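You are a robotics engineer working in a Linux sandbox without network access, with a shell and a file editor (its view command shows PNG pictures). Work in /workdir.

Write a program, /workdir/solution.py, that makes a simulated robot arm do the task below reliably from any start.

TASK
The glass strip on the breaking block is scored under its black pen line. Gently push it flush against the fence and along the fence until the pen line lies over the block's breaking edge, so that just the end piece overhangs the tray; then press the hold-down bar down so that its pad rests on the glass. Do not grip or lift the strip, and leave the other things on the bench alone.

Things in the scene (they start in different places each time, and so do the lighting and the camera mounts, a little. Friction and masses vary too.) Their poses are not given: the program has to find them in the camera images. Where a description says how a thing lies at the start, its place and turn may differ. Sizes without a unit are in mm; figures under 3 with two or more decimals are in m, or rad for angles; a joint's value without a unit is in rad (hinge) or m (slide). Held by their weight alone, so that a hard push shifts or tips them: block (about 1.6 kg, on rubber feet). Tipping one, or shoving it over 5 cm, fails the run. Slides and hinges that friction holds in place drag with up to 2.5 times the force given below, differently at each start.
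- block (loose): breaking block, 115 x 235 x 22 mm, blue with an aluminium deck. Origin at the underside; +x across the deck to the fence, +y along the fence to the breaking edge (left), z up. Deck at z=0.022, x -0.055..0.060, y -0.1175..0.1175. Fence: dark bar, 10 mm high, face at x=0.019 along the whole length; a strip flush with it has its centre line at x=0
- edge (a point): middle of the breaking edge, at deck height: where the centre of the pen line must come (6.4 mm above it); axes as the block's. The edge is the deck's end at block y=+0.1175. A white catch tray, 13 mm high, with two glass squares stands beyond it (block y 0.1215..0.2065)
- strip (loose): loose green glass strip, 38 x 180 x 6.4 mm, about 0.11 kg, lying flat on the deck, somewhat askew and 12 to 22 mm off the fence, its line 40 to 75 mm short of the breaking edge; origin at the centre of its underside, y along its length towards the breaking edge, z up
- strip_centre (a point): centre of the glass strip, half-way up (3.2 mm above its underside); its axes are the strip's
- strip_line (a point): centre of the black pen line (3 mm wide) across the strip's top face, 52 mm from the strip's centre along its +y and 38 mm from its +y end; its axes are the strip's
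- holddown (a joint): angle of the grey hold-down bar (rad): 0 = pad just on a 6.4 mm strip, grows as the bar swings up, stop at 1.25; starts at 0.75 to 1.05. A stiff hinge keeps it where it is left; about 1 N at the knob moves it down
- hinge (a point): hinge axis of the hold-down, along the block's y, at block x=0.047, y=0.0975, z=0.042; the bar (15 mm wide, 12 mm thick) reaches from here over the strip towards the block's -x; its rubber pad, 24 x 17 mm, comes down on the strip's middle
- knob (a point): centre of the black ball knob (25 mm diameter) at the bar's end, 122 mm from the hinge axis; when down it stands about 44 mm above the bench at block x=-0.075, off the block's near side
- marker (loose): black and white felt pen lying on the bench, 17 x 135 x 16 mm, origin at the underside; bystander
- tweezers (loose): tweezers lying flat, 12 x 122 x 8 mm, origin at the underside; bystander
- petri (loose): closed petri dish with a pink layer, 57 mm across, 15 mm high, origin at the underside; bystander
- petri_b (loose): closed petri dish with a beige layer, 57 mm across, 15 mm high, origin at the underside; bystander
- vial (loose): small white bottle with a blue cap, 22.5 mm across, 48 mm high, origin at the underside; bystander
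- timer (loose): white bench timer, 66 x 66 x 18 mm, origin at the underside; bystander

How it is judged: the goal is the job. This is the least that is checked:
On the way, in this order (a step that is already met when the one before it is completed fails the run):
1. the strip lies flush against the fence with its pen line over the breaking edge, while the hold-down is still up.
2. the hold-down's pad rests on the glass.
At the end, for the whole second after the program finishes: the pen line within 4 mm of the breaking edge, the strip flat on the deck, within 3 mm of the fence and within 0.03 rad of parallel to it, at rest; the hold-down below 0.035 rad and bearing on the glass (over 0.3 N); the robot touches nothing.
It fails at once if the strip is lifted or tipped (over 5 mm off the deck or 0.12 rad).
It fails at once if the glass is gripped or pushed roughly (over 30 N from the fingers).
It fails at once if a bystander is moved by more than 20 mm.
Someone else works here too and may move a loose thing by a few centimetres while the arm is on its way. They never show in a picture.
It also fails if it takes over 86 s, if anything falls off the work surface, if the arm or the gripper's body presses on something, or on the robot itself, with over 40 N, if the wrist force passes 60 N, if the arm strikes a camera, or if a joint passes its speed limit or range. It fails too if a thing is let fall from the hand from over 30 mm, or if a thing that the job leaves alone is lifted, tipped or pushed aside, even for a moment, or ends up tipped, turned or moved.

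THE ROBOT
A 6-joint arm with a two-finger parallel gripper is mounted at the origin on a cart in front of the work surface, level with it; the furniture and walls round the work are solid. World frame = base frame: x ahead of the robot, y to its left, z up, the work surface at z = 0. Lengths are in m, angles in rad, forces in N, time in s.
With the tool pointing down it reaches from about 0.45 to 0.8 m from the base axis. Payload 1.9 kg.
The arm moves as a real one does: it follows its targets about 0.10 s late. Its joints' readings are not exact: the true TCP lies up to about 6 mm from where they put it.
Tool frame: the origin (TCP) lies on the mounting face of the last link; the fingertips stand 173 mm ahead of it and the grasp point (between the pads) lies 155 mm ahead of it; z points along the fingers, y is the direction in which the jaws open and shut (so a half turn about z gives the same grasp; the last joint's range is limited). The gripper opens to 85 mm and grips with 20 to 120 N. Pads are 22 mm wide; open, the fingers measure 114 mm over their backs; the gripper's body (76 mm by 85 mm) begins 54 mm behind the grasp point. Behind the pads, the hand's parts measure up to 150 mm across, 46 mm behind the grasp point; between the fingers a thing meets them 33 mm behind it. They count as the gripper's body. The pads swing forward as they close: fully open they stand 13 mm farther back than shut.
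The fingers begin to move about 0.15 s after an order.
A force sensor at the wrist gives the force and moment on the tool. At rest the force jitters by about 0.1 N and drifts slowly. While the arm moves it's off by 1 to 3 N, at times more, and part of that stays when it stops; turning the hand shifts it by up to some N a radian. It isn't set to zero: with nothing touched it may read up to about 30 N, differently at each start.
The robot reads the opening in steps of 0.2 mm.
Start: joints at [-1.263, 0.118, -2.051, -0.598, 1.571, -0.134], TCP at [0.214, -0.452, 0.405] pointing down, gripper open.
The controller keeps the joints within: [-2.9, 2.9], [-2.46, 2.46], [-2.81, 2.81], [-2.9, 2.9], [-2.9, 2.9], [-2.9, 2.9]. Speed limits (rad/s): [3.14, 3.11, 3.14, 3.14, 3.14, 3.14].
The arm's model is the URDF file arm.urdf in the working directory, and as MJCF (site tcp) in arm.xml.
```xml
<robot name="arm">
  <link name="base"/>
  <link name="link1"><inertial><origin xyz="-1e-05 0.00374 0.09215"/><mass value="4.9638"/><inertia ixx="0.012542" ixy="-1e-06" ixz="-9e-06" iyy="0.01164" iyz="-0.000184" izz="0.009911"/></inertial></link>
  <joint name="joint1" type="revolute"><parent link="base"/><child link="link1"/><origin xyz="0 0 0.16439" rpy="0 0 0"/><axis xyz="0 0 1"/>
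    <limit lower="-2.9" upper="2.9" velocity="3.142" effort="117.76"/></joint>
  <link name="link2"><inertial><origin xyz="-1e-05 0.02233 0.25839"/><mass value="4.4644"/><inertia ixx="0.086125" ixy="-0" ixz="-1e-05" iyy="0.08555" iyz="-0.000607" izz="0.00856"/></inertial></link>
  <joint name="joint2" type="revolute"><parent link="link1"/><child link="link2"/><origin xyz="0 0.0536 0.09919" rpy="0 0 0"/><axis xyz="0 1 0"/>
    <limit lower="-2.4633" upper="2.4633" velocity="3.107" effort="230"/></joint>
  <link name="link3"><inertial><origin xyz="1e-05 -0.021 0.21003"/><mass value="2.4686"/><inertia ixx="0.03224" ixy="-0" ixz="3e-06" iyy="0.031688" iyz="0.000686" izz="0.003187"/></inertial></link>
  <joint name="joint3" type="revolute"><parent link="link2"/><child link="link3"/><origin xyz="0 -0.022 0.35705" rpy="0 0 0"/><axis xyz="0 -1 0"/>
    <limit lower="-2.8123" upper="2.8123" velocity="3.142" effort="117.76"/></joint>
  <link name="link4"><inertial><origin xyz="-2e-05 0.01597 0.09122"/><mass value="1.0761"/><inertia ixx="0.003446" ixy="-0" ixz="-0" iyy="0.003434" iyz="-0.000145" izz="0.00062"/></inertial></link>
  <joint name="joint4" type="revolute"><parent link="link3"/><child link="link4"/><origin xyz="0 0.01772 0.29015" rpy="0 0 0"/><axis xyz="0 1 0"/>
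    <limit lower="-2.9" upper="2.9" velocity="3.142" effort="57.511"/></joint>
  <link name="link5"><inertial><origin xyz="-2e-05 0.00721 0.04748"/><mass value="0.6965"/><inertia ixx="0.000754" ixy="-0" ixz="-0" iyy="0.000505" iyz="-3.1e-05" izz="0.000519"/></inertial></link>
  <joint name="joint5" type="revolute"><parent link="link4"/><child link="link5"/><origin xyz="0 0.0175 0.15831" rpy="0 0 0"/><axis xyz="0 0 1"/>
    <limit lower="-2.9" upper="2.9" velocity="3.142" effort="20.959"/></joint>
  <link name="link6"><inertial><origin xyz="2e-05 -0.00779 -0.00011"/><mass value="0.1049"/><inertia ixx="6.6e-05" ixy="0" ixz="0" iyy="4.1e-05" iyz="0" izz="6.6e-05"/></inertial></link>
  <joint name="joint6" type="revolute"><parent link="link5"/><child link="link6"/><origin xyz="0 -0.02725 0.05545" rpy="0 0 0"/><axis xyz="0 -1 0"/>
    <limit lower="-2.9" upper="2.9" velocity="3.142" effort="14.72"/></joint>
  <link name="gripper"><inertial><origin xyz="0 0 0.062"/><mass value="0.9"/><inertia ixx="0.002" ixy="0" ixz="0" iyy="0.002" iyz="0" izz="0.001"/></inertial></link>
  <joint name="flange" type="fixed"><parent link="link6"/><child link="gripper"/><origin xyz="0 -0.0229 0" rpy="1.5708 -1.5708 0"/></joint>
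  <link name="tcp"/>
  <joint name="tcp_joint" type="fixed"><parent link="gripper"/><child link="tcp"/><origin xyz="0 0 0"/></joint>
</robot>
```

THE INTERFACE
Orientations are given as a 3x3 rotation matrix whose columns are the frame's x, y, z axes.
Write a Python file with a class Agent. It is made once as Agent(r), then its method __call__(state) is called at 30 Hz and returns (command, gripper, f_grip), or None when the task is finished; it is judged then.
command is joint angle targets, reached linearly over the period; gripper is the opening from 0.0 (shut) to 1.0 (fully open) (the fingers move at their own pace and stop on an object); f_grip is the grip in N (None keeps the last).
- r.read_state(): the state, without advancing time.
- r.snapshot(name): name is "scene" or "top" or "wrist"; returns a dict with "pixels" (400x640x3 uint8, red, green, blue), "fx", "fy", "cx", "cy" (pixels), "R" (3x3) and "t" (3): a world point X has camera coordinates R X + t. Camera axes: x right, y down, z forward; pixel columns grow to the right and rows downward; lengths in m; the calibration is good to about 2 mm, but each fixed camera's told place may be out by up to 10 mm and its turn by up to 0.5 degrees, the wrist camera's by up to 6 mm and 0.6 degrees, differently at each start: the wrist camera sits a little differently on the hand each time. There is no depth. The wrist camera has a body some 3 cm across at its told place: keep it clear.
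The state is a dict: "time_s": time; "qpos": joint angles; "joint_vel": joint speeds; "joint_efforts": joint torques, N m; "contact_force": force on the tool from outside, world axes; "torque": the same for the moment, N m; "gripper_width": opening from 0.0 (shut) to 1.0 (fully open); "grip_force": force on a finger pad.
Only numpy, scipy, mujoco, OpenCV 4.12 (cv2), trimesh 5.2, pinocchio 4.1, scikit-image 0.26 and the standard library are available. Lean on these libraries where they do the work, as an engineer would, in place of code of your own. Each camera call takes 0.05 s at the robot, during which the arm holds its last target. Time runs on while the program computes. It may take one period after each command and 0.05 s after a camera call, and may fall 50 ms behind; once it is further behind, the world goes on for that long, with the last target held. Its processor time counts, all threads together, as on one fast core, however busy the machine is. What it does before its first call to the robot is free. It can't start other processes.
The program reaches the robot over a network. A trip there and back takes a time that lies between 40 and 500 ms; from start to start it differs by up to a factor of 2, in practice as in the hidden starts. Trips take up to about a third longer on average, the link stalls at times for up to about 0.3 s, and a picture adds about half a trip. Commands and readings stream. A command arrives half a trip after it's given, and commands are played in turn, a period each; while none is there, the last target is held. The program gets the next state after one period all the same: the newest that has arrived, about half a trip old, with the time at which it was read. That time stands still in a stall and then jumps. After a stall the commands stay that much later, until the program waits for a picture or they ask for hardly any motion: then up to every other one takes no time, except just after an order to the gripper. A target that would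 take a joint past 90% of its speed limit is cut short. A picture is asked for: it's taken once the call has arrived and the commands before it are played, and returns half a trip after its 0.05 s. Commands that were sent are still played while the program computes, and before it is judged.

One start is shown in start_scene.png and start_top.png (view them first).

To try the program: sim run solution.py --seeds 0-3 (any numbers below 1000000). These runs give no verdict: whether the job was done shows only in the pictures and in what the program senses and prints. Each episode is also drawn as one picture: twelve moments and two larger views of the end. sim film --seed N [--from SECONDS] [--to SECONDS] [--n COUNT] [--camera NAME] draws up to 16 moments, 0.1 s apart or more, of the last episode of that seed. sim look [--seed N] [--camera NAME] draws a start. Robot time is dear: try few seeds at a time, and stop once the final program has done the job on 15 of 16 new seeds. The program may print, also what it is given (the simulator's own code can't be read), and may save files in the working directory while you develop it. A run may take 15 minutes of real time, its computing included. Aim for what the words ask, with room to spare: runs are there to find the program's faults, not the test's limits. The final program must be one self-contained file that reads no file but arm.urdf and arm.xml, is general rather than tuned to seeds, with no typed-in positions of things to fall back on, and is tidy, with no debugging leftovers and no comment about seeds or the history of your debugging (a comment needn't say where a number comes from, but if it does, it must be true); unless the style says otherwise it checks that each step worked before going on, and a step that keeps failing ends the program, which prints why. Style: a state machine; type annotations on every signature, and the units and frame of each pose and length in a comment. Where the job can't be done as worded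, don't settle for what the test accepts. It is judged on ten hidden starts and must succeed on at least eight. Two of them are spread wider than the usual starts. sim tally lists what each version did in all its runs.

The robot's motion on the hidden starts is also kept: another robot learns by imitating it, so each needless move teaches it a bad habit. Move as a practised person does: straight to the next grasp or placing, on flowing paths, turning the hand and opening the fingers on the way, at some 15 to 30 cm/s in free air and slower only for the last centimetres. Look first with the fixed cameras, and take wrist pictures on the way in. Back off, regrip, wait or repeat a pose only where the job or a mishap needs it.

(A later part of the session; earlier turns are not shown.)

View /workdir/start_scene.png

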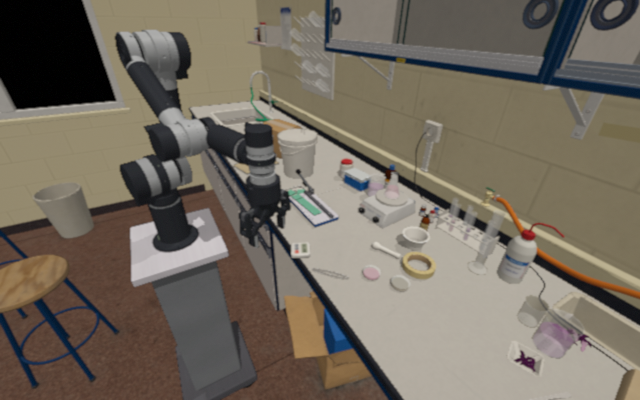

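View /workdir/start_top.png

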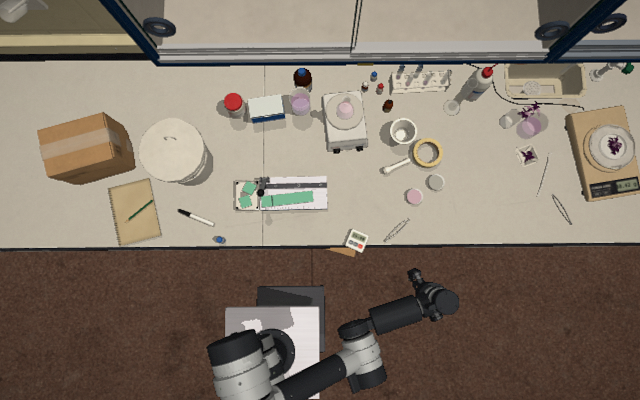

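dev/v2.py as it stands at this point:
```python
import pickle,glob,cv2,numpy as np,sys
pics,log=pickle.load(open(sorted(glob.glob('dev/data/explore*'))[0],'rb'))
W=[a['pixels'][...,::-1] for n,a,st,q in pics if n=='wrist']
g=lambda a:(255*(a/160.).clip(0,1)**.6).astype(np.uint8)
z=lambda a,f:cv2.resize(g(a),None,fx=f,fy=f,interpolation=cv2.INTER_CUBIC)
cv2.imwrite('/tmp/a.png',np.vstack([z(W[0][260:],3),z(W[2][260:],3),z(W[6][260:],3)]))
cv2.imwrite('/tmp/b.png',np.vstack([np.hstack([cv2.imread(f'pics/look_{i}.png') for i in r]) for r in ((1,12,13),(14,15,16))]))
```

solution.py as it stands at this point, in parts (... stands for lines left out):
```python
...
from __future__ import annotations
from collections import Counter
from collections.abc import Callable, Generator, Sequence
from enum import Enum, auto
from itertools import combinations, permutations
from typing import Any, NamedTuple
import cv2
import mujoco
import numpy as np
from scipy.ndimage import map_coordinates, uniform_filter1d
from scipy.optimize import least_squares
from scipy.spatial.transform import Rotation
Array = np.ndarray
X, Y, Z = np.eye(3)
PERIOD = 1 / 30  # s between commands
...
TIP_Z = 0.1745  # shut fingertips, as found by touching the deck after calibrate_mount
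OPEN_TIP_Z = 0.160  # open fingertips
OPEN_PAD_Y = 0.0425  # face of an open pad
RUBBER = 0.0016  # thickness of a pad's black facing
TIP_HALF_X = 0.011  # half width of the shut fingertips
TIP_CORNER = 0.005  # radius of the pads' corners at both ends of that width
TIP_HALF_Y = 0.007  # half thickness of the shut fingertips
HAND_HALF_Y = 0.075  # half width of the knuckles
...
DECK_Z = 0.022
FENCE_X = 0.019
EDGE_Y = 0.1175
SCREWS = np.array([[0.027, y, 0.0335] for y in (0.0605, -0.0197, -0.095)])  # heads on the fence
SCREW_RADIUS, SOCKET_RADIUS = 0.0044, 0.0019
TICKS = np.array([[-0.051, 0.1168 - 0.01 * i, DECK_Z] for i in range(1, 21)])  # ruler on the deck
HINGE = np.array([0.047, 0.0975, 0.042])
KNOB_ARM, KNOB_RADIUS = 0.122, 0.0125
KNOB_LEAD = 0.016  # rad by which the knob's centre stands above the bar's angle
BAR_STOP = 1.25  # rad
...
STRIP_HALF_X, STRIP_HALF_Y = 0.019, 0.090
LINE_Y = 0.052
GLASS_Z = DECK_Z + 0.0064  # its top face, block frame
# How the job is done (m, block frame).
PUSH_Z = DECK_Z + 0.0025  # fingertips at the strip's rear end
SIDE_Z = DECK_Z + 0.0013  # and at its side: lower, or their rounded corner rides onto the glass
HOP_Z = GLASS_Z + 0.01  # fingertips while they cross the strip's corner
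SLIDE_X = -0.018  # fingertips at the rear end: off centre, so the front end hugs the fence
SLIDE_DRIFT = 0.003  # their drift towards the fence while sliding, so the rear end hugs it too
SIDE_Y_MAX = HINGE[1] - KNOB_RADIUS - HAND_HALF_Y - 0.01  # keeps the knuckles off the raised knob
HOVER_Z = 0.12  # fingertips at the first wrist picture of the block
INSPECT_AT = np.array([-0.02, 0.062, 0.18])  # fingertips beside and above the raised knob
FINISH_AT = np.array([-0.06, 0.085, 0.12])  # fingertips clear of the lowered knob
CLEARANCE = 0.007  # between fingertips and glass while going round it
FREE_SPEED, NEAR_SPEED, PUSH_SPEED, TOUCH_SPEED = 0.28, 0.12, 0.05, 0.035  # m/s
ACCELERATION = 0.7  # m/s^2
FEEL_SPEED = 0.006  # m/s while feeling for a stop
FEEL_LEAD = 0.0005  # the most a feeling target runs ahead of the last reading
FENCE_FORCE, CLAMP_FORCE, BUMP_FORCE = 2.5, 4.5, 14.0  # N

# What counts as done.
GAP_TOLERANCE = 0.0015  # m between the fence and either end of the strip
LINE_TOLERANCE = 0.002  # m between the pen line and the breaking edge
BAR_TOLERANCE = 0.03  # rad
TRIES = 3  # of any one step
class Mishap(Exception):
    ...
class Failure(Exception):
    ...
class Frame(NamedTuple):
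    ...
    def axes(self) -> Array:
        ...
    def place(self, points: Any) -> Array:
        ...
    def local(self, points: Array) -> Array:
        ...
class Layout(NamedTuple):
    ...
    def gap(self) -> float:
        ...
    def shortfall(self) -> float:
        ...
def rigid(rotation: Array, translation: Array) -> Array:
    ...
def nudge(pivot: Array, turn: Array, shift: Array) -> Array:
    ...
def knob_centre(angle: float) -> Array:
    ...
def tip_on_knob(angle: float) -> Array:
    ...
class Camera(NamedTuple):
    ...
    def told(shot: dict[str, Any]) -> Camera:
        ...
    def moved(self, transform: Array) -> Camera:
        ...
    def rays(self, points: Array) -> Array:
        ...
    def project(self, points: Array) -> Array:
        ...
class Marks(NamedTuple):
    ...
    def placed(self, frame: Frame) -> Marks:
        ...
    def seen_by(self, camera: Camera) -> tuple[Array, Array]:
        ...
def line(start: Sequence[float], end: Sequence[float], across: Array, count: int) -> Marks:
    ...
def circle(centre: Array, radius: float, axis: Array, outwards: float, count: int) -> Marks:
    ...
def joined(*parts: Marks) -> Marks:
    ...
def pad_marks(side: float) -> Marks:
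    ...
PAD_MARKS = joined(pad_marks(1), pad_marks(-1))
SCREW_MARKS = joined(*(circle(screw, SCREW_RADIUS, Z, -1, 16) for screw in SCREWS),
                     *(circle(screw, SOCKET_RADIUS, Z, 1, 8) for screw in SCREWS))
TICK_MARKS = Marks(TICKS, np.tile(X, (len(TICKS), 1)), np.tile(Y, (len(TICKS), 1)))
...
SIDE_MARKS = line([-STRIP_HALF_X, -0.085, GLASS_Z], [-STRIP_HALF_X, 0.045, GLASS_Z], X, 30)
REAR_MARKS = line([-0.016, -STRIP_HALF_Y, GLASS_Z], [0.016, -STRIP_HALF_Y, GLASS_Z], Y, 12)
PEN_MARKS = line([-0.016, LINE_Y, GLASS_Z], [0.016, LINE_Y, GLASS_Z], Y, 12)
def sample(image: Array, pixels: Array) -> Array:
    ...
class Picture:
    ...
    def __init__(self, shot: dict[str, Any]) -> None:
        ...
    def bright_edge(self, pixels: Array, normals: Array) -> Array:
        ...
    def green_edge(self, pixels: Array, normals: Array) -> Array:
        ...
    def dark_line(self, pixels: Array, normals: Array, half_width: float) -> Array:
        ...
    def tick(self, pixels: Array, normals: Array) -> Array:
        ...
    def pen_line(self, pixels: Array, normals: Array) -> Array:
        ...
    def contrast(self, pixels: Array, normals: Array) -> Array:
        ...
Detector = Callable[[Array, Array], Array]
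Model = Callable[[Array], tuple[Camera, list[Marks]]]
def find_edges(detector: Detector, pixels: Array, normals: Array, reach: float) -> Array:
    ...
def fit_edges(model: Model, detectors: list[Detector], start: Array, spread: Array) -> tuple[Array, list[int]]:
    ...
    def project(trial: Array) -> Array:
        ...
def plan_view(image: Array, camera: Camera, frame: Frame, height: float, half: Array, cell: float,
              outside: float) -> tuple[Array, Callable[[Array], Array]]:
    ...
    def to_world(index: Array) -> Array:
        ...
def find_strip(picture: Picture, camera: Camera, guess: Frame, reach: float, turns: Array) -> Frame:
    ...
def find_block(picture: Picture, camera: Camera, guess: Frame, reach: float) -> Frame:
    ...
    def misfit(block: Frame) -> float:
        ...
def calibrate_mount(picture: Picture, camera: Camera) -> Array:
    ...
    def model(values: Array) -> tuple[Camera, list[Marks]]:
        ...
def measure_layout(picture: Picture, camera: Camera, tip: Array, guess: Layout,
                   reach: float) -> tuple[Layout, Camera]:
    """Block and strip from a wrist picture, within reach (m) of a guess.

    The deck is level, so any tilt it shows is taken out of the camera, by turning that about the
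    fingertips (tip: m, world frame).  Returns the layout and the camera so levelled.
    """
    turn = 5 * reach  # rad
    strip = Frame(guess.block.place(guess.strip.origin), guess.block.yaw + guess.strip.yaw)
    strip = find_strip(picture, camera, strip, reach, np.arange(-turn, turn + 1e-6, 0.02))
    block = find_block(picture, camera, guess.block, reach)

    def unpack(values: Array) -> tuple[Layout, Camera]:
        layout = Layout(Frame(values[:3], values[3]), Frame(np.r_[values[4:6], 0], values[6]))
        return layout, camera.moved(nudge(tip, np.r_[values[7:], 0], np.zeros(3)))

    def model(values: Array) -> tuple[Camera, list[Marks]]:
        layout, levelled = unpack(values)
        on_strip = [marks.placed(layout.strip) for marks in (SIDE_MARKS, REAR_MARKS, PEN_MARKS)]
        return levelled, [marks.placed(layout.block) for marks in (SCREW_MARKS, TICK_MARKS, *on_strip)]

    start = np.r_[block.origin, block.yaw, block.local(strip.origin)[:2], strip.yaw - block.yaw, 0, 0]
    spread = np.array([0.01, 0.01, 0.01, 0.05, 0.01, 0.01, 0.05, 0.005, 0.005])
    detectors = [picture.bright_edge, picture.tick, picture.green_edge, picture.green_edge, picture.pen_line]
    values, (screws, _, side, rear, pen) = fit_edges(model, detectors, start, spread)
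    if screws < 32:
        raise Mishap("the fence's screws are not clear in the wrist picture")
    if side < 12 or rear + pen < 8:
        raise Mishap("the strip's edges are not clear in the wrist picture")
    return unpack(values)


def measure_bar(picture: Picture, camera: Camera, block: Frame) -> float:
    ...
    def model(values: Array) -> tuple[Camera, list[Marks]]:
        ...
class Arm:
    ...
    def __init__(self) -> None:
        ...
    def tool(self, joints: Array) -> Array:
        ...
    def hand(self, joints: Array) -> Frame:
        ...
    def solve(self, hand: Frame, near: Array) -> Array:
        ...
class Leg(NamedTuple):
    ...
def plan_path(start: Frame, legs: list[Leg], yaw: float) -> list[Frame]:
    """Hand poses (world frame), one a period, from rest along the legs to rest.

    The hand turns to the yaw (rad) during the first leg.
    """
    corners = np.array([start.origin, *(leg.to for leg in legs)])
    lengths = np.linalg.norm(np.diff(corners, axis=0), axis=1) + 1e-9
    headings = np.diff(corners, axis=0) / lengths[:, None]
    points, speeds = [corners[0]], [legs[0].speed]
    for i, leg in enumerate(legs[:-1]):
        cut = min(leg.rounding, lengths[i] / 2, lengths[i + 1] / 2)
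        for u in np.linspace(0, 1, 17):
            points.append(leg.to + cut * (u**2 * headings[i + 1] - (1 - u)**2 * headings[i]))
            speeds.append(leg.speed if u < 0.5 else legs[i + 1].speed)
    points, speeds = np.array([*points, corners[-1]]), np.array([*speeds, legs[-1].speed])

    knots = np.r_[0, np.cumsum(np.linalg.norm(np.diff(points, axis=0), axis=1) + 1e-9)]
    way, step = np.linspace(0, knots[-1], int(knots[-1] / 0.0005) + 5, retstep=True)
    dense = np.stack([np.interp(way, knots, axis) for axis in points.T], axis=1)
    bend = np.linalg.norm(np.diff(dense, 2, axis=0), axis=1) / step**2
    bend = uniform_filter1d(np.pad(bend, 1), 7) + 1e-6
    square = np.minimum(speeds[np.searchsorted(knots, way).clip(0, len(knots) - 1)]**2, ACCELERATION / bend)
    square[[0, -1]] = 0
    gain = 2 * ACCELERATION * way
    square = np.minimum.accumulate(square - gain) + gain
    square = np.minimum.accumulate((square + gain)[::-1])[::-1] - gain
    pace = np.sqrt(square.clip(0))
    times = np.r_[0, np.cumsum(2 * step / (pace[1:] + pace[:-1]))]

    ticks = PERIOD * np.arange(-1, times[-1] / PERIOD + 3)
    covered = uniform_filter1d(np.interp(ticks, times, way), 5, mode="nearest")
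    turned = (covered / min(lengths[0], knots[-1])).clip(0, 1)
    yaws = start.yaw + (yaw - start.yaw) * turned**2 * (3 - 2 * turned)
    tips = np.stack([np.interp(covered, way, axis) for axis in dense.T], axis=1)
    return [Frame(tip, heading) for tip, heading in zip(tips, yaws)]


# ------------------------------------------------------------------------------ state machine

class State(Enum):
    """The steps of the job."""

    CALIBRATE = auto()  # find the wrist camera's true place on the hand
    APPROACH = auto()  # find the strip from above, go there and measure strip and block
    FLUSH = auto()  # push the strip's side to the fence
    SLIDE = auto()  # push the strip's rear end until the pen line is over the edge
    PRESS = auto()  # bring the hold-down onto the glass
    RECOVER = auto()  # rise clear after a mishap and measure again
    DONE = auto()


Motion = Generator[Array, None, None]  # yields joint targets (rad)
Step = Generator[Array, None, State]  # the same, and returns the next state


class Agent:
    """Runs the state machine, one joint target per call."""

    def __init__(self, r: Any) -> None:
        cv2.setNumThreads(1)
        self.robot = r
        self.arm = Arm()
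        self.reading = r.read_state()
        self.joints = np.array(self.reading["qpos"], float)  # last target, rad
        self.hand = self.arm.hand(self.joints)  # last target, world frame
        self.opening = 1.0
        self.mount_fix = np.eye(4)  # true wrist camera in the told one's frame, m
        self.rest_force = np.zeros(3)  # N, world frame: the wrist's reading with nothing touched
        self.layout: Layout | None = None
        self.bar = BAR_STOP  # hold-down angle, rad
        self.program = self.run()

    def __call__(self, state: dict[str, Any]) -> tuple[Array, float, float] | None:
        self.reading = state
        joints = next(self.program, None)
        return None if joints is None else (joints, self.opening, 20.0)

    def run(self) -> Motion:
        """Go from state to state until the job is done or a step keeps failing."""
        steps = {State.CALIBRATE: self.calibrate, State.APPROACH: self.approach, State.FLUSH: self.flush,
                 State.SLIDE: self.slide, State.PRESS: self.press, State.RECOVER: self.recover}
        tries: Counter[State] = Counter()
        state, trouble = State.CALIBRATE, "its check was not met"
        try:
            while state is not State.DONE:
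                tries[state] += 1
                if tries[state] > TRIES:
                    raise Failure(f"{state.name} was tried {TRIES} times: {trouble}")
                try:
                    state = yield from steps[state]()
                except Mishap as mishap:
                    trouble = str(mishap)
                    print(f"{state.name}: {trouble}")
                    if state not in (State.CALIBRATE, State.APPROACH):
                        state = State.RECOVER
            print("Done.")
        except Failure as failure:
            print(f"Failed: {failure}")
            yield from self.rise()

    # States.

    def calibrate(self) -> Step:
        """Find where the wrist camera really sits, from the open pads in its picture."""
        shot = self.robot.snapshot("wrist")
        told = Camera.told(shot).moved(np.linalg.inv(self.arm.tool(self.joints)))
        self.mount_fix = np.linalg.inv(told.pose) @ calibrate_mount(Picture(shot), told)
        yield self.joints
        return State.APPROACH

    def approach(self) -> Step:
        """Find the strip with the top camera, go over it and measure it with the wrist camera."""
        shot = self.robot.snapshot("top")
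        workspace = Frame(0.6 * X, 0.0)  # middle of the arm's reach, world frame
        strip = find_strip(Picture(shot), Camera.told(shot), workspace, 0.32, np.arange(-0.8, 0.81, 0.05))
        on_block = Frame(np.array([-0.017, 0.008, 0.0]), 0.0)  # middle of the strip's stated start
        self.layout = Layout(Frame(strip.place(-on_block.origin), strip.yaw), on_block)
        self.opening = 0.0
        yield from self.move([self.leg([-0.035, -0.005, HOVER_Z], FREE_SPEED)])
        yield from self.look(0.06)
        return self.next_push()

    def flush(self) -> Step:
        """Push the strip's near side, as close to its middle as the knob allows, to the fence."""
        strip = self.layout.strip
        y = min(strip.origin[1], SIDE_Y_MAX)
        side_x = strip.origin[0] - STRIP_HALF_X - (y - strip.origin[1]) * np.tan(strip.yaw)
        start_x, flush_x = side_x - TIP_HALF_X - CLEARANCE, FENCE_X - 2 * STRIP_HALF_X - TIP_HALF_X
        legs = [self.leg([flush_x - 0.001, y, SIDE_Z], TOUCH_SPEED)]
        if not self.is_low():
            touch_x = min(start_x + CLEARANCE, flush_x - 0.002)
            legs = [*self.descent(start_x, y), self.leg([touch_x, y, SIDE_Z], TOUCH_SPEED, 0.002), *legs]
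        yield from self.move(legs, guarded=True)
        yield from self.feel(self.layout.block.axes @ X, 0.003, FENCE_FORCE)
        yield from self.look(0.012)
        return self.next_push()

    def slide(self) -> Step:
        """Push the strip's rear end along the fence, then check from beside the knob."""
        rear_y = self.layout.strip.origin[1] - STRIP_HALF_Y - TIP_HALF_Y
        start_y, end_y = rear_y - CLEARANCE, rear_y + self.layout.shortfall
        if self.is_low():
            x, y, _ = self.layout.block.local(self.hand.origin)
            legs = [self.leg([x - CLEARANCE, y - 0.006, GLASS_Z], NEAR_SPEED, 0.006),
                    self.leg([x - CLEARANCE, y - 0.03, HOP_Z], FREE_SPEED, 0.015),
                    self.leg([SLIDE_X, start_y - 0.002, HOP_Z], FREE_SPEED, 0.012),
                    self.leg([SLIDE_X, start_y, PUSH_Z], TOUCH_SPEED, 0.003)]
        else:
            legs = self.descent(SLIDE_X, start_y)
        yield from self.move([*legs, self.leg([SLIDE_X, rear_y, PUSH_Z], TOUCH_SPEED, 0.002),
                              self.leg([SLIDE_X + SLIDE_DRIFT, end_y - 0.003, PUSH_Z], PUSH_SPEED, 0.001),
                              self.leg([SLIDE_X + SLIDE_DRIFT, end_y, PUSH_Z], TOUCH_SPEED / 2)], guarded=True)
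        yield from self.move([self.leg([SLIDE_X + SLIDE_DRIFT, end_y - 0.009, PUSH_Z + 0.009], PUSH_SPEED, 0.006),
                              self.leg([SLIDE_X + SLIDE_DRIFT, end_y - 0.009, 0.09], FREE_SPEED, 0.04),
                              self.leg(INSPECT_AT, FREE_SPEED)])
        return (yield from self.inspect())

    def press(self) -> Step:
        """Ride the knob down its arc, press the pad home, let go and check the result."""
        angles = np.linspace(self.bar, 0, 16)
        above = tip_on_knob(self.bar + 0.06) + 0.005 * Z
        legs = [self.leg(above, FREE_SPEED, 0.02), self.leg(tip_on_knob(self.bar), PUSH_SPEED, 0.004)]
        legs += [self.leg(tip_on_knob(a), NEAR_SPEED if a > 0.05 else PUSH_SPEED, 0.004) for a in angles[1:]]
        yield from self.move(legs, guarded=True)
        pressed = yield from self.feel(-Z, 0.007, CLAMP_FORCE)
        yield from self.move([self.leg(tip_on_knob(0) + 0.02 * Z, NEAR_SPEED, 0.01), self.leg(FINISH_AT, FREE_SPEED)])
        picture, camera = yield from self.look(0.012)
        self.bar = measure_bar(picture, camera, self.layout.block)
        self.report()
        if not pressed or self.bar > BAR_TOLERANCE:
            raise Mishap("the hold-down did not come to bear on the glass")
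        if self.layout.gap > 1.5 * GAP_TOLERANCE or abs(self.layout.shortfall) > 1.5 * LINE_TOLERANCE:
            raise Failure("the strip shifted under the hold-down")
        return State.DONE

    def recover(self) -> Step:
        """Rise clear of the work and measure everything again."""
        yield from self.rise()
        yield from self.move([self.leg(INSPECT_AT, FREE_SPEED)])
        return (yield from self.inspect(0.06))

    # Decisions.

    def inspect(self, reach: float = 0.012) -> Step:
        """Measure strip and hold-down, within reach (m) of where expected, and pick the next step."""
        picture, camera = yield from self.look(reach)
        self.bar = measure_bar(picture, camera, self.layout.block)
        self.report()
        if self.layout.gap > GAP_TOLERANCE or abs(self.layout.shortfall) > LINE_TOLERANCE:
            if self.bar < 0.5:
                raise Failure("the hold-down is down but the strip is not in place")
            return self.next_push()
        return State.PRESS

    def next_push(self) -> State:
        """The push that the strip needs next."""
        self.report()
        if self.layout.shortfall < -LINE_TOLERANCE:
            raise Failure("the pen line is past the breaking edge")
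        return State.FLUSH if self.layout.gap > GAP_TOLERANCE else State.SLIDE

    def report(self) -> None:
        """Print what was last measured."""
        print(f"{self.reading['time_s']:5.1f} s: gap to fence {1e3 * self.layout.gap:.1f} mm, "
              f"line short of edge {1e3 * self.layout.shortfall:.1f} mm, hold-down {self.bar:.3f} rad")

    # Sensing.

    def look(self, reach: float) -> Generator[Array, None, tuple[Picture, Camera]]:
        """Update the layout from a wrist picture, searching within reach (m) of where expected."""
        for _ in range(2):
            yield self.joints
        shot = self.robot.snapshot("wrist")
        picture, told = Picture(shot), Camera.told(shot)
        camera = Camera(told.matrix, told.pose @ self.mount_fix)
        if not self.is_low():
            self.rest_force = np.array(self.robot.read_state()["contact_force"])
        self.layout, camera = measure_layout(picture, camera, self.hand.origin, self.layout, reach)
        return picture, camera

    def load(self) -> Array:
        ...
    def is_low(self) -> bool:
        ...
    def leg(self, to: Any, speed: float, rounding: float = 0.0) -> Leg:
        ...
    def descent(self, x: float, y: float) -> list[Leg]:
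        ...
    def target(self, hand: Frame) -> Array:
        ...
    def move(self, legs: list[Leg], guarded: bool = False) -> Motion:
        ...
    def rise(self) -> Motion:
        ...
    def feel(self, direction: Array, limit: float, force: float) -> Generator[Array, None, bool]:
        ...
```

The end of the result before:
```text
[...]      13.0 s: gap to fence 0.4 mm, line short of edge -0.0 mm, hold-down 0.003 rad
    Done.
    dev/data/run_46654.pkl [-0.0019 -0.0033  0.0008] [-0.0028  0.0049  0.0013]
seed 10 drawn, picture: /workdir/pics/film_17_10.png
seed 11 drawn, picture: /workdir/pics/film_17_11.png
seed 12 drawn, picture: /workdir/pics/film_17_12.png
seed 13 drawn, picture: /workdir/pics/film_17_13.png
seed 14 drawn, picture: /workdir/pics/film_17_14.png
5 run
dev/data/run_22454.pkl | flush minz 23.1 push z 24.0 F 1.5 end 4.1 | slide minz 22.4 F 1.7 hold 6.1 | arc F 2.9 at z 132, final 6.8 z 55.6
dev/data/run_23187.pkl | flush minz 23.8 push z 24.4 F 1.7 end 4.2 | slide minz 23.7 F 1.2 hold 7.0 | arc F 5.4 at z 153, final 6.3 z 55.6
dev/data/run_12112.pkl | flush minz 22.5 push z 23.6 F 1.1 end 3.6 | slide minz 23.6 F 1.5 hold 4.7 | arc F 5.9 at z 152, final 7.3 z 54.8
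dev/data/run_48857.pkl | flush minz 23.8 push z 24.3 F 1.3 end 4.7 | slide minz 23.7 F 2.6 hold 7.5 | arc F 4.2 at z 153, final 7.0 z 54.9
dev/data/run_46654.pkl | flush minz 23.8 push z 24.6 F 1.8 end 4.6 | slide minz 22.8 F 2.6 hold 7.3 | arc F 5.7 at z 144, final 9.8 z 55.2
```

```bash
cd /workdir; sim film --seed 12 --from 12 --to 13.5 --n 2; sim film --seed 12 --camera top --n 2; python -c "
import cv2,glob,os
for f in sorted(glob.glob('pics/*'),key=os.path.getmtime)[-2:]: print(f,cv2.imread(f).shape)"
```

```text
picture: /workdir/pics/part_0_12.png
picture: /workdir/pics/part_1_12.png
pics/part_0_12.png (450, 1200, 3)
pics/part_1_12.png (450, 1200, 3)
```

```bash
cd /workdir; for s in 1 2 3 4 5 6 7 8 9 10 11 13 14; do sim film --seed $s --camera top --n 2; done > /tmp/f; python -c "
import cv2,numpy as np,re
fs=re.findall(r'/workdir\S+',open('/tmp/f').read())+['pics/part_1_12.png']; T=[]
for f in fs:
    a=cv2.imread(f); d=cv2.absdiff(a[:,:600],a[:,600:])[130:310,90:470]; T.append(cv2.resize(np.clip(d*2.+a[130:310,90:470]*.25,0,255).astype(np.uint8),None,fx=1.25,fy=1.25))
T+= [T[0]*0]*2
cv2.imwrite('/tmp/a.png',np.vstack([np.hstack(T[i:i+4]) for i in (0,4,8,12)]))"
```

View /tmp/a.png

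View /workdir/pics/part_0_12.png

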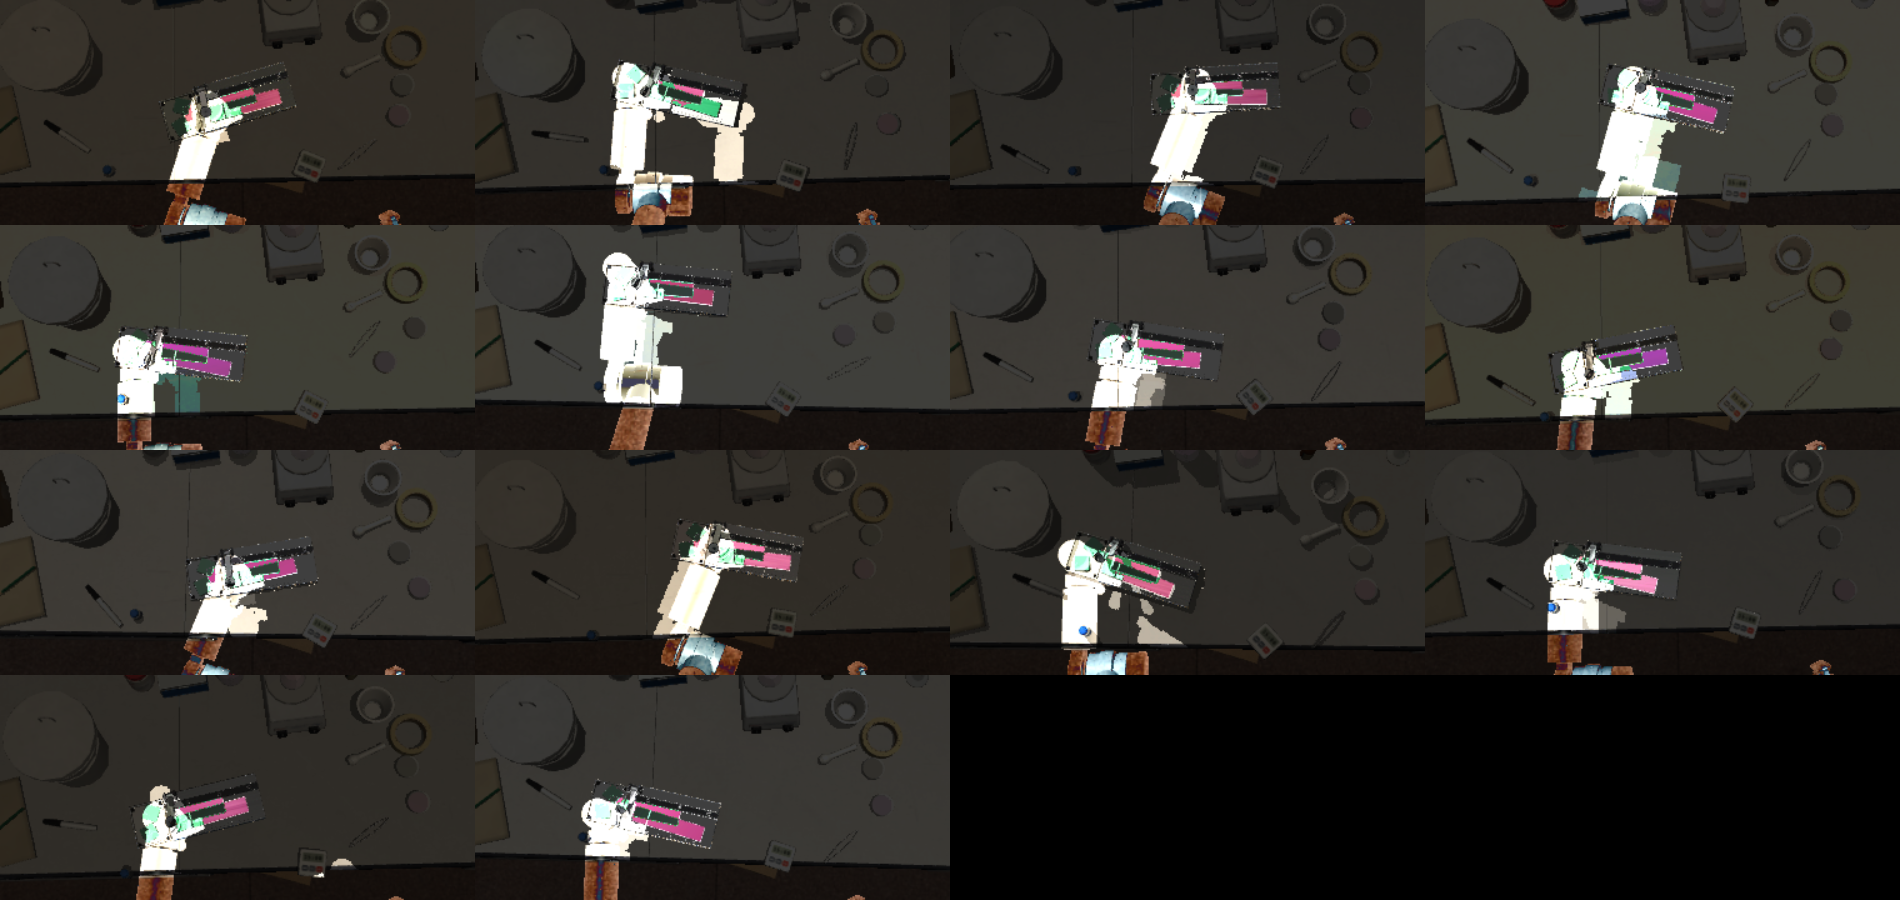

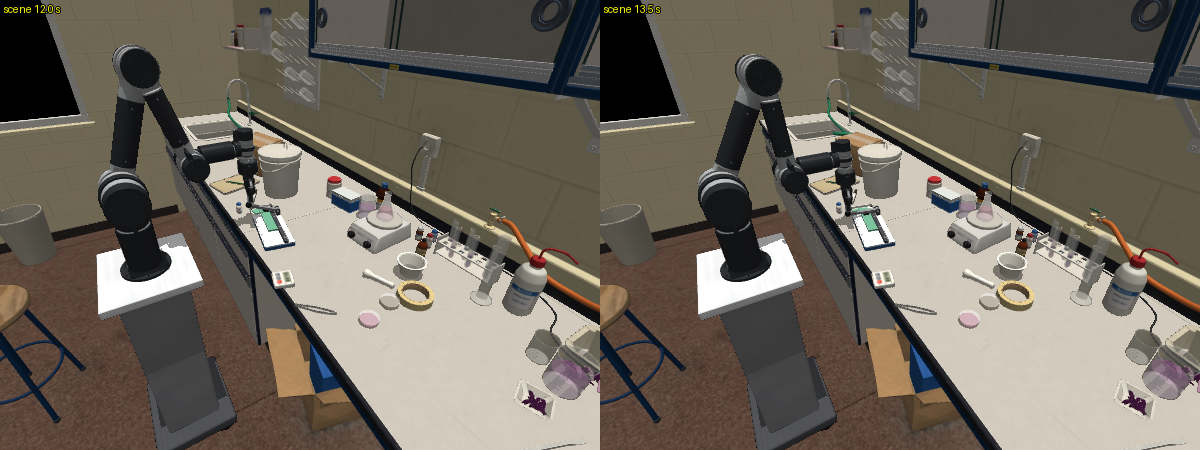

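```bash
cd /workdir; cat > /tmp/ed.py <<'E'
s=open('solution.py').read()
def rep(a,b):
    global s
    assert s.count(a)==1,a
    s=s.replace(a,b)
rep("HOVER_Z = 0.12  # fingertips at the first wrist picture of the block","HOVER_AT = np.array([-0.033, -0.012, 0.105])  # fingertips at the first wrist picture of the block")
rep("self.leg([-0.035, -0.005, HOVER_Z], FREE_SPEED)","self.leg(HOVER_AT, FREE_SPEED)")
rep("[-0.06, 0.085, 0.12]","[-0.06, 0.075, 0.12]")
rep("ACCELERATION = 0.7  # m/s^2\n","ACCELERATION = 0.7  # m/s^2\nTURN_RATE = 0.8  # rad/s, the hand's mean rate at most\n")
rep("FENCE_FORCE, CLAMP","WIDE_SEARCH, NARROW_SEARCH = 0.07, 0.012  # how far from where expected things are looked for\nFENCE_FORCE, CLAMP")
rep('''    points, speeds = [corners[0]], [legs[0].speed]
''','''    paces = [leg.speed for leg in legs]
    paces[0] = min(paces[0], TURN_RATE * lengths[0] / (abs(yaw - start.yaw) + 1e-12))
    points, speeds = [corners[0]], [paces[0]]
''')
rep("speeds.append(leg.speed if u < 0.5 else legs[i + 1].speed)","speeds.append(paces[i] if u < 0.5 else paces[i + 1])")
rep("np.array([*speeds, legs[-1].speed])","np.array([*speeds, paces[-1]])")
rep("self.bar = BAR_STOP  # hold-down angle, rad","self.bar: float | None = None  # hold-down angle, rad")
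rep('''                    if state not in (State.CALIBRATE, State.APPROACH):
''','''                    if self.layout is not None:
''')
rep("self.look(0.06)\n        return self.next_push()","self.look(WIDE_SEARCH)\n        return self.next_push()")
rep("yield from self.look(0.012)\n        return self.next_push()","yield from self.look(NARROW_SEARCH)\n        return self.next_push()")
rep("picture, camera = yield from self.look(0.012)\n        self.bar = measure_bar(picture, camera, self.layout.block)\n        self.report()\n","self.read_bar(*(yield from self.look(NARROW_SEARCH)))\n")
rep("self.inspect())","self.inspect(NARROW_SEARCH))")
rep("self.inspect(0.06)","self.inspect(WIDE_SEARCH)")
a=s.index("    def inspect("); b=s.index("    # Sensing.")
s=s[:a]+'''    def inspect(self, reach: float) -> Step:
        """Measure the strip, within reach (m) of where expected; if it is seated, the hold-down too."""
        picture, camera = yield from self.look(reach)
        if self.layout.gap > GAP_TOLERANCE or abs(self.layout.shortfall) > LINE_TOLERANCE:
            return self.next_push()
        self.read_bar(picture, camera)
        return State.PRESS

    def next_push(self) -> State:
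        """The push that the strip needs next."""
        if self.bar is not None:
            raise Failure("the strip is out of place and the hold-down has already been moved")
        if self.layout.shortfall < -LINE_TOLERANCE:
            raise Failure("the pen line is past the breaking edge")
        return State.FLUSH if self.layout.gap > GAP_TOLERANCE else State.SLIDE

'''+s[b:]
rep('''reach)
        return picture, camera
''','''reach)
        print(f"{self.reading['time_s']:4.1f} s: strip {1e3 * self.layout.gap:.1f} mm off the fence, "
              f"pen line {1e3 * self.layout.shortfall:.1f} mm short of the edge")
        return picture, camera

    def read_bar(self, picture: Picture, camera: Camera) -> None:
        """Update the hold-down's angle from a wrist picture."""
        self.bar = measure_bar(picture, camera, self.layout.block)
        print(f"{self.reading['time_s']:4.1f} s: hold-down at {self.bar:.3f} rad")
''')
rep("rear_y + self.layout.shortfall\n","rear_y + max(self.layout.shortfall, 0)\n        slow_y = max(rear_y, end_y - 0.003)\n")
rep("end_y - 0.003, PUSH_Z], PUSH_SPEED, 0.001)","slow_y, PUSH_Z], PUSH_SPEED, 0.001)")
rep("self.leg([x - CLEARANCE, y - 0.006, GLASS_Z], NEAR_SPEED, 0.006)","self.leg([x - CLEARANCE, y - 0.004, GLASS_Z + 0.003], 1.5 * PUSH_SPEED, 0.005)")
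rep("    turn = 5 * reach  # rad\n","    turn = 0.04 + 4 * reach  # rad\n")
open('solution.py','w').write(s)
E
python /tmp/ed.py
cat > dev/margins.py <<'E'
import pickle,glob,sys,numpy as np
sys.path.insert(0,'.')
import solution as S
from solution import *
of=S.fit_edges; C=[]
def fe(*a):
    r=of(*a); C.append(r[1]); return r
S.fit_edges=fe; arm=Arm(); rng=np.random.default_rng(0); T=[]
for f in sorted(glob.glob('dev/data/run_*[0-9][0-9][0-9][0-9].pkl')):
    if '445.' in f: continue
    pics,log=pickle.load(open(f,'rb')); C.clear()
    a=pics[0][1]; told=Camera.told(a).moved(np.linalg.inv(arm.tool(pics[0][5]))); fix=np.linalg.inv(told.pose)@calibrate_mount(Picture(a),told)
    B=Frame(*log[-1][3]); bad=0
    for i,(n,a,st,tip,yaw,q) in enumerate(pics[2:]):
        t=Camera.told(a); cam=Camera(t.matrix,t.pose@fix); P=Picture(a); sy=.008 if i<2 else .065
        L,c=measure_layout(P,cam,tip,Layout(B,Frame(np.array([-.01,sy,0]),0)),.07)
        if i>=2: measure_bar(P,c,L.block)
        keep=list(C)
        for k in range(4):
            d=rng.normal(size=2); d*=.05/np.linalg.norm(d)
            try:
                L2,_=measure_layout(P,cam,tip,Layout(Frame(B.origin+np.r_[d,0],B.yaw+rng.uniform(-.2,.2)),L.strip),.07)
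                if abs(L2.shortfall-L.shortfall)>5e-4 or np.linalg.norm(L2.block.origin-L.block.origin)>7e-4: print('WRONG',i,d,L2.block.origin-L.block.origin,L2.shortfall-L.shortfall)
            except Mishap as e: print('mishap',i,d,e)
        C[:]=keep
    print(f[9:],C)
    im=cv2.resize(a['pixels'][...,::-1],None,fx=3,fy=3,interpolation=cv2.INTER_CUBIC)
    for p in c.project(L.block.place([[x,.1175,.022] for x in np.linspace(-.055,-.025,5)]+[[x,.1175,GLASS_Z] for x in np.linspace(-.017,.017,5)])): cv2.circle(im,tuple(np.round(p*3+1).astype(int)),2,(0,0,255),-1)
    u=int(p[0]*3); T.append(im[100:900,u-150:u+170])
cv2.imwrite('/tmp/a.png',np.hstack(T[:6]))
E
OMP_NUM_THREADS=1 python dev/margins.py
```

View /tmp/a.png

```text
run_12112.pkl [[85], [72, 20, 30, 12, 12], [71, 10, 30, 12, 12], [72, 20, 29, 12, 1], [32], [48, 18, 26, 12, 12], [22]]
run_22454.pkl [[84], [72, 20, 30, 12, 12], [71, 11, 30, 12, 12], [72, 20, 28, 12, 5], [32], [48, 18, 26, 12, 12], [22]]
run_23187.pkl [[88], [72, 20, 30, 12, 12], [69, 13, 30, 12, 12], [72, 20, 29, 12, 0], [32], [48, 18, 26, 12, 12], [23]]
run_2650.pkl [[87], [72, 20, 30, 12, 12], [71, 13, 29, 12, 12], [72, 20, 28, 12, 3], [32], [48, 18, 26, 12, 12], [22]]
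run_27845.pkl [[85], [72, 20, 30, 12, 12], [72, 12, 30, 12, 12], [72, 19, 28, 12, 7], [29], [48, 18, 26, 12, 12], [21]]
run_40392.pkl [[87], [72, 20, 30, 12, 12], [71, 13, 30, 12, 12], [72, 20, 27, 12, 9], [31], [48, 18, 26, 12, 12], [22]]
run_46654.pkl [[88], [72, 20, 30, 12, 12], [66, 12, 30, 12, 12], [71, 20, 28, 12, 6], [32], [48, 18, 26, 12, 12], [23]]
run_48857.pkl [[88], [72, 20, 30, 12, 12], [69, 12, 30, 12, 12], [72, 20, 28, 12, 2], [31], [48, 18, 26, 12, 12], [21]]
run_8173.pkl [[83], [71, 20, 30, 12, 12], [68, 11, 30, 12, 12], [72, 20, 29, 12, 1], [30], [48, 18, 26, 12, 12], [20]]
```

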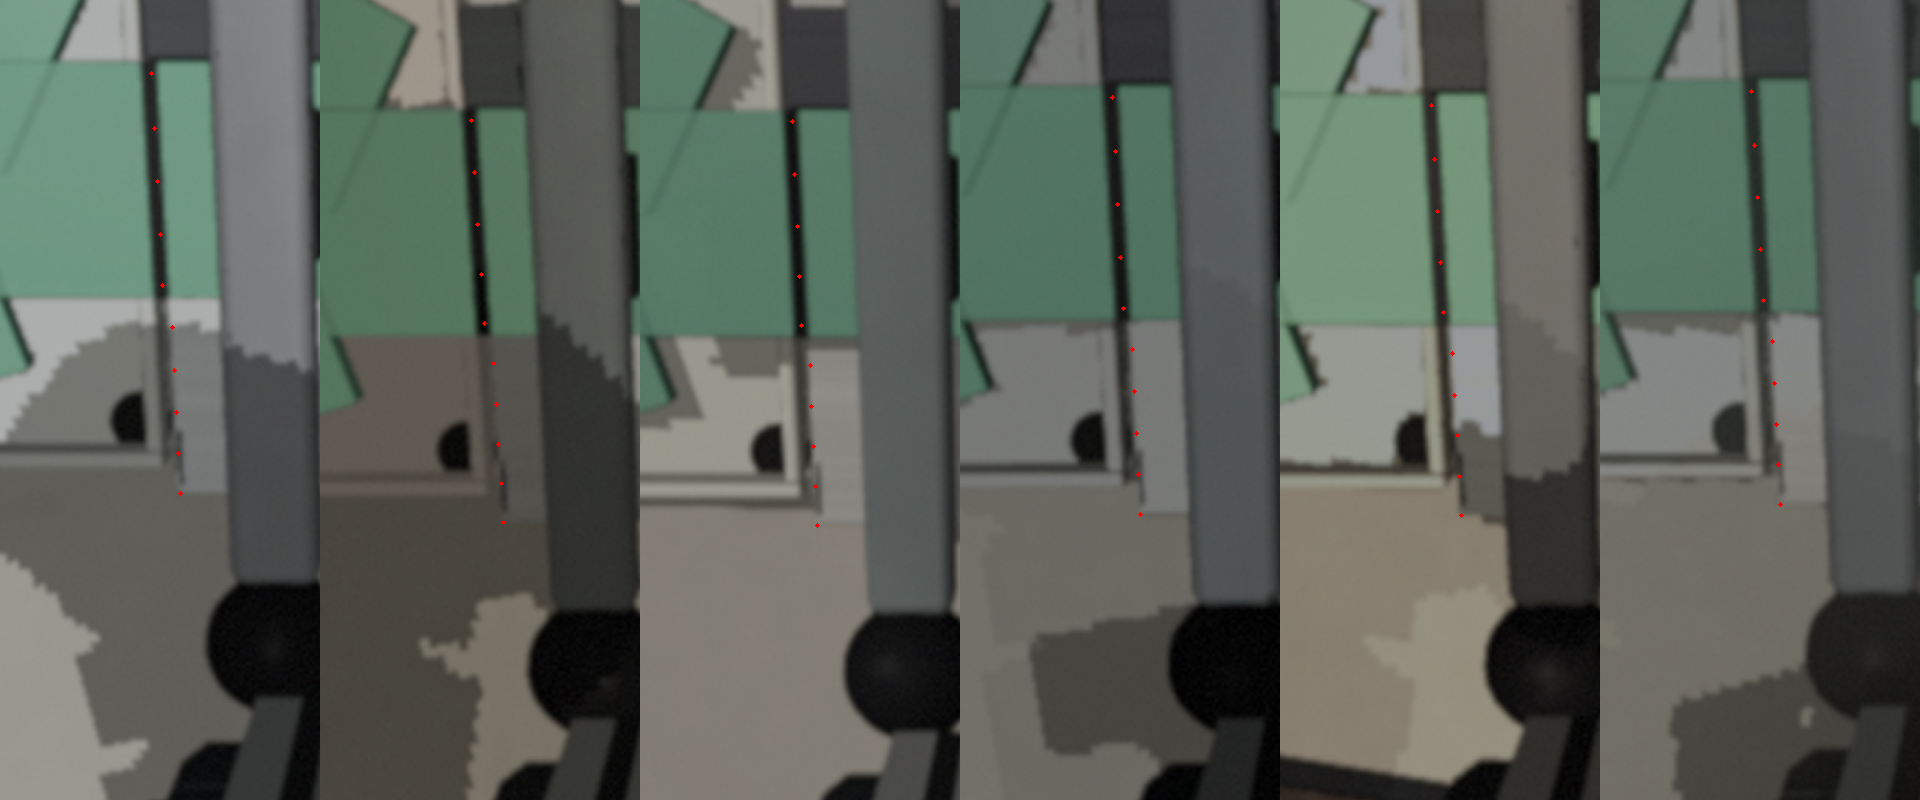

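```bash
cd /workdir; cat > dev/fault_tail.py <<'E'
_A2=Agent; _fs=find_strip; _n=Counter(); _mode=[0]
def find_strip(p,c,g,reach,t):
    f=_fs(p,c,g,reach,t)
    if reach>.2:
        _mode[0]=int(f.origin[0]*1e4)%2
        d=np.array([-.05,.01,0]) if _mode[0] else np.array([.03,.04,0]); print('shift',d); f=Frame(f.origin+d,f.yaw+.15)
    return f
class Agent(_A2):
    def lie(s,d):
        B=s.layout.block; s.layout=Layout(Frame(B.place(d),B.yaw),s.layout.strip)
    def flush(s):
        _n['f']+=1; print('FLUSH')
        if _n['f']==1: s.lie([-.007,0,0] if _mode[0] else [-.025,-.015,0])
        return (yield from super().flush())
    def slide(s):
        _n['s']+=1; print('SLIDE')
        if _n['s']==1: s.lie([0,-.006,0])
        return (yield from super().slide())
    def press(s):
        _n['p']+=1; print('PRESS')
        if _n['p']==1: s.lie([0,0,.011])
        return (yield from super().press())
E
cat solution.py dev/wrap_tail.py dev/fault_tail.py > dev/fault.py; sim run dev/fault.py --seeds 15-17 | grep -v '   block'
```

```bash
cd /workdir; for s in $(seq 100 129); do for c in top wrist; do f=$(sim look --seed $s --camera $c | grep -o '/workdir.*'); mv $f dev/data/${c}_$s.png; done; done; cat > dev/looks.py <<'E'
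import pickle,glob,sys,numpy as np
sys.path.insert(0,'.')
import solution as S
from solution import *
of=S.fit_edges; C=[]
def fe(*a):
    r=of(*a); C.append(r); return r
S.fit_edges=fe; arm=Arm(); pics,log=pickle.load(open('dev/data/run_22454.pkl','rb')); T=[]
for s in range(100,130):
    w=dict(pics[0][1],pixels=cv2.imread(f'dev/data/wrist_{s}.png')[...,::-1].copy()); t=dict(pics[1][1],pixels=cv2.imread(f'dev/data/top_{s}.png')[...,::-1].copy())
    told=Camera.told(w).moved(np.linalg.inv(arm.tool(pics[0][5]))); told.pose[:3,3]=[.0715,.014,.030]
    try: M=calibrate_mount(Picture(w),told); r=(M[:3,3].round(4),C[-1][1])
    except Mishap as e: r=e
    P=Picture(t); c=Camera.told(t); f=find_strip(P,c,Frame(.6*X,0),.32,np.arange(-.8,.81,.05))
    g=f.place([[x,y,GLASS_Z] for x in np.linspace(-.015,.015,6) for y in np.linspace(-.085,.085,30)])
    print(s,r,f.origin.round(3),round(f.yaw,2),sample(P.glass,c.project(g)).mean().round(2))
E
python dev/looks.py
```

```text
seed 15: ran (25.92 s, 0.17 s of it while the program computed)
  peaks (forces smoothed over 0.04 s; joint_speed as a share of its limit): {'wrist_N': 12.79, 'joint_speed': 0.25}
  printed:
    shift [0.03 0.04 0.  ]
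     3.1 s: strip 18.7 mm off the fence, pen line 69.3 mm short of the edge
    FLUSH
     6.8 s: strip 18.8 mm off the fence, pen line 69.3 mm short of the edge
    FLUSH
     8.9 s: strip -0.1 mm off the fence, pen line 57.6 mm short of the edge
    SLIDE
    13.5 s: strip -0.1 mm off the fence, pen line 5.8 mm short of the edge
    SLIDE
    17.3 s: strip -0.1 mm off the fence, pen line 1.6 mm short of the edge
    17.3 s: hold-down at 0.872 rad
    PRESS
    PRESS: the fingers met something unexpected
    20.6 s: strip -0.0 mm off the fence, pen line 1.6 mm short of the edge
    20.6 s: hold-down at 0.324 rad
    PRESS
    24.4 s: strip 0.2 mm off the fence, pen line 1.6 mm short of the edge
    24.4 s: hold-down at -0.001 rad
    Done.
    dev/data/run_40029.pkl [0.0053 0.0004 0.0041] [0.0046 0.0023 0.0003]
seed 16: ran (25.52 s, 0.28 s of it while the program computed)
  peaks (forces smoothed over 0.04 s; joint_speed as a share of its limit): {'wrist_N': 13.9, 'joint_speed': 0.45}
  printed:
    shift [-0.05  0.01  0.  ]
    APPROACH: the fence's screws are not in the wrist picture
     4.5 s: strip 22.2 mm off the fence, pen line 73.8 mm short of the edge
    FLUSH
     8.2 s: strip 7.9 mm off the fence, pen line 72.6 mm short of the edge
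    FLUSH
     9.0 s: strip -0.1 mm off the fence, pen line 71.5 mm short of the edge
    SLIDE
    13.8 s: strip -0.1 mm off the fence, pen line 5.8 mm short of the edge
    SLIDE
    17.5 s: strip -0.0 mm off the fence, pen line 1.0 mm short of the edge
    17.5 s: hold-down at 0.744 rad
    PRESS
    PRESS: the fingers met something unexpected
    20.3 s: strip 0.0 mm off the fence, pen line 1.1 mm short of the edge
    20.3 s: hold-down at 0.481 rad
    PRESS
    24.1 s: strip 0.2 mm off the fence, pen line 1.1 mm short of the edge
    24.1 s: hold-down at 0.005 rad
    Done.
    dev/data/run_25382.pkl [ 0.0015 -0.0039  0.0025] [ 0.0006 -0.0025 -0.0021]
seed 17: ran (25.61 s, 0.17 s of it while the program computed)
  peaks (forces smoothed over 0.04 s; joint_speed as a share of its limit): {'wrist_N': 14.25, 'joint_speed': 0.26}
  printed:
    shift [0.03 0.04 0.  ]
     2.8 s: strip 21.8 mm off the fence, pen line 60.9 mm short of the edge
    FLUSH
     6.7 s: strip 21.5 mm off the fence, pen line 60.9 mm short of the edge
    FLUSH
     8.7 s: strip -0.3 mm off the fence, pen line 48.4 mm short of the edge
    SLIDE
    13.1 s: strip -0.2 mm off the fence, pen line 5.8 mm short of the edge
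    SLIDE
    16.9 s: strip 0.4 mm off the fence, pen line 1.4 mm short of the edge
    16.9 s: hold-down at 0.954 rad
    PRESS
    PRESS: the fingers met something unexpected
    20.3 s: strip 0.4 mm off the fence, pen line 1.4 mm short of the edge
    20.3 s: hold-down at 0.350 rad
    PRESS
    24.0 s: strip 0.6 mm off the fence, pen line 1.4 mm short of the edge
    24.0 s: hold-down at 0.006 rad
    Done.
    dev/data/run_44090.pkl [0.0013 0.0019 0.0051] [-0.0013 -0.0025 -0.0076]
seed 15 drawn, picture: /workdir/pics/film_20_15.png
seed 16 drawn, picture: /workdir/pics/film_20_16.png
seed 17 drawn, picture: /workdir/pics/film_20_17.png
3 run
```

```text
100 (array([0.0738, 0.0136, 0.0324]), [87]) [ 0.579 -0.069  0.   ] -0.25 0.99
101 (array([0.0724, 0.0128, 0.0336]), [86]) [ 0.548 -0.218  0.   ] -0.05 1.0
102 (array([0.068 , 0.0141, 0.0265]), [80]) [ 0.553 -0.078  0.   ] -0.1 1.0
103 (array([0.0723, 0.0103, 0.0314]), [88]) [ 0.524 -0.052  0.   ] 0.2 1.0
104 (array([0.0731, 0.015 , 0.0332]), [84]) [ 0.554 -0.137  0.   ] -0.25 1.0
105 (array([0.0691, 0.008 , 0.0327]), [88]) [ 0.493 -0.122  0.   ] 0.0 1.0
106 (array([0.0696, 0.0114, 0.0338]), [86]) [ 0.509 -0.085  0.   ] -0.15 1.0
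107 (array([0.0708, 0.0108, 0.0298]), [86]) [ 0.528 -0.225  0.   ] 0.25 1.0
108 (array([0.0743, 0.0135, 0.0287]), [88]) [ 0.474 -0.182  0.   ] -0.05 1.0
109 (array([0.069 , 0.0079, 0.0327]), [88]) [ 0.554 -0.112  0.   ] -0.15 1.0
110 (array([0.0737, 0.0127, 0.0348]), [88]) [ 0.509 -0.048  0.   ] 0.0 0.98
111 (array([0.0724, 0.0119, 0.0326]), [87]) [ 0.479 -0.121  0.   ] 0.2 1.0
112 (array([0.0694, 0.0097, 0.0331]), [87]) [ 0.588 -0.111  0.   ] -0.35 1.0
113 (array([0.0651, 0.0133, 0.0319]), [81]) [ 0.504 -0.099  0.   ] -0.05 0.85
114 (array([0.0724, 0.0127, 0.0287]), [86]) [ 0.447 -0.108  0.   ] 0.1 0.98
115 (array([0.0688, 0.0125, 0.0261]), [81]) [ 0.511 -0.153  0.   ] 0.15 1.0
116 (array([0.0661, 0.0157, 0.031 ]), [82]) [ 0.5   -0.094  0.   ] 0.2 1.0
117 (array([0.0682, 0.0128, 0.0264]), [80]) [ 0.476 -0.076  0.   ] -0.15 1.0
118 (array([0.0692, 0.0145, 0.0296]), [82]) [ 0.555 -0.157  0.   ] -0.15 1.0
119 (array([0.0753, 0.0116, 0.0343]), [85]) [ 0.498 -0.123  0.   ] -0.3 1.0
120 (array([0.0696, 0.0157, 0.0304]), [84]) [ 0.56  -0.222  0.   ] 0.05 1.0
121 (array([0.0667, 0.0092, 0.0339]), [85]) [ 0.491 -0.124  0.   ] 0.0 0.87
122 (array([0.0721, 0.0115, 0.0286]), [87]) [ 0.485 -0.076  0.   ] -0.25 1.0
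123 (array([0.0712, 0.0136, 0.034 ]), [84]) [ 0.556 -0.091  0.   ] -0.3 1.0
124 (array([0.0746, 0.013 , 0.0302]), [88]) [ 0.586 -0.051  0.   ] 0.15 0.98
125 (array([0.0694, 0.0103, 0.0323]), [86]) [ 0.565 -0.171  0.   ] -0.15 0.98
126 (array([0.0719, 0.0159, 0.0316]), [85]) [ 0.538 -0.125  0.   ] 0.35 1.0
127 (array([0.0724, 0.0135, 0.0295]), [85]) [ 0.529 -0.16   0.   ] 0.3 0.98
128 (array([0.066 , 0.0088, 0.0319]), [84]) [ 0.577 -0.186  0.   ] 0.0 1.0
129 (array([0.0719, 0.0152, 0.0295]), [83]) [ 0.529 -0.217  0.   ] 0.15 0.98
```

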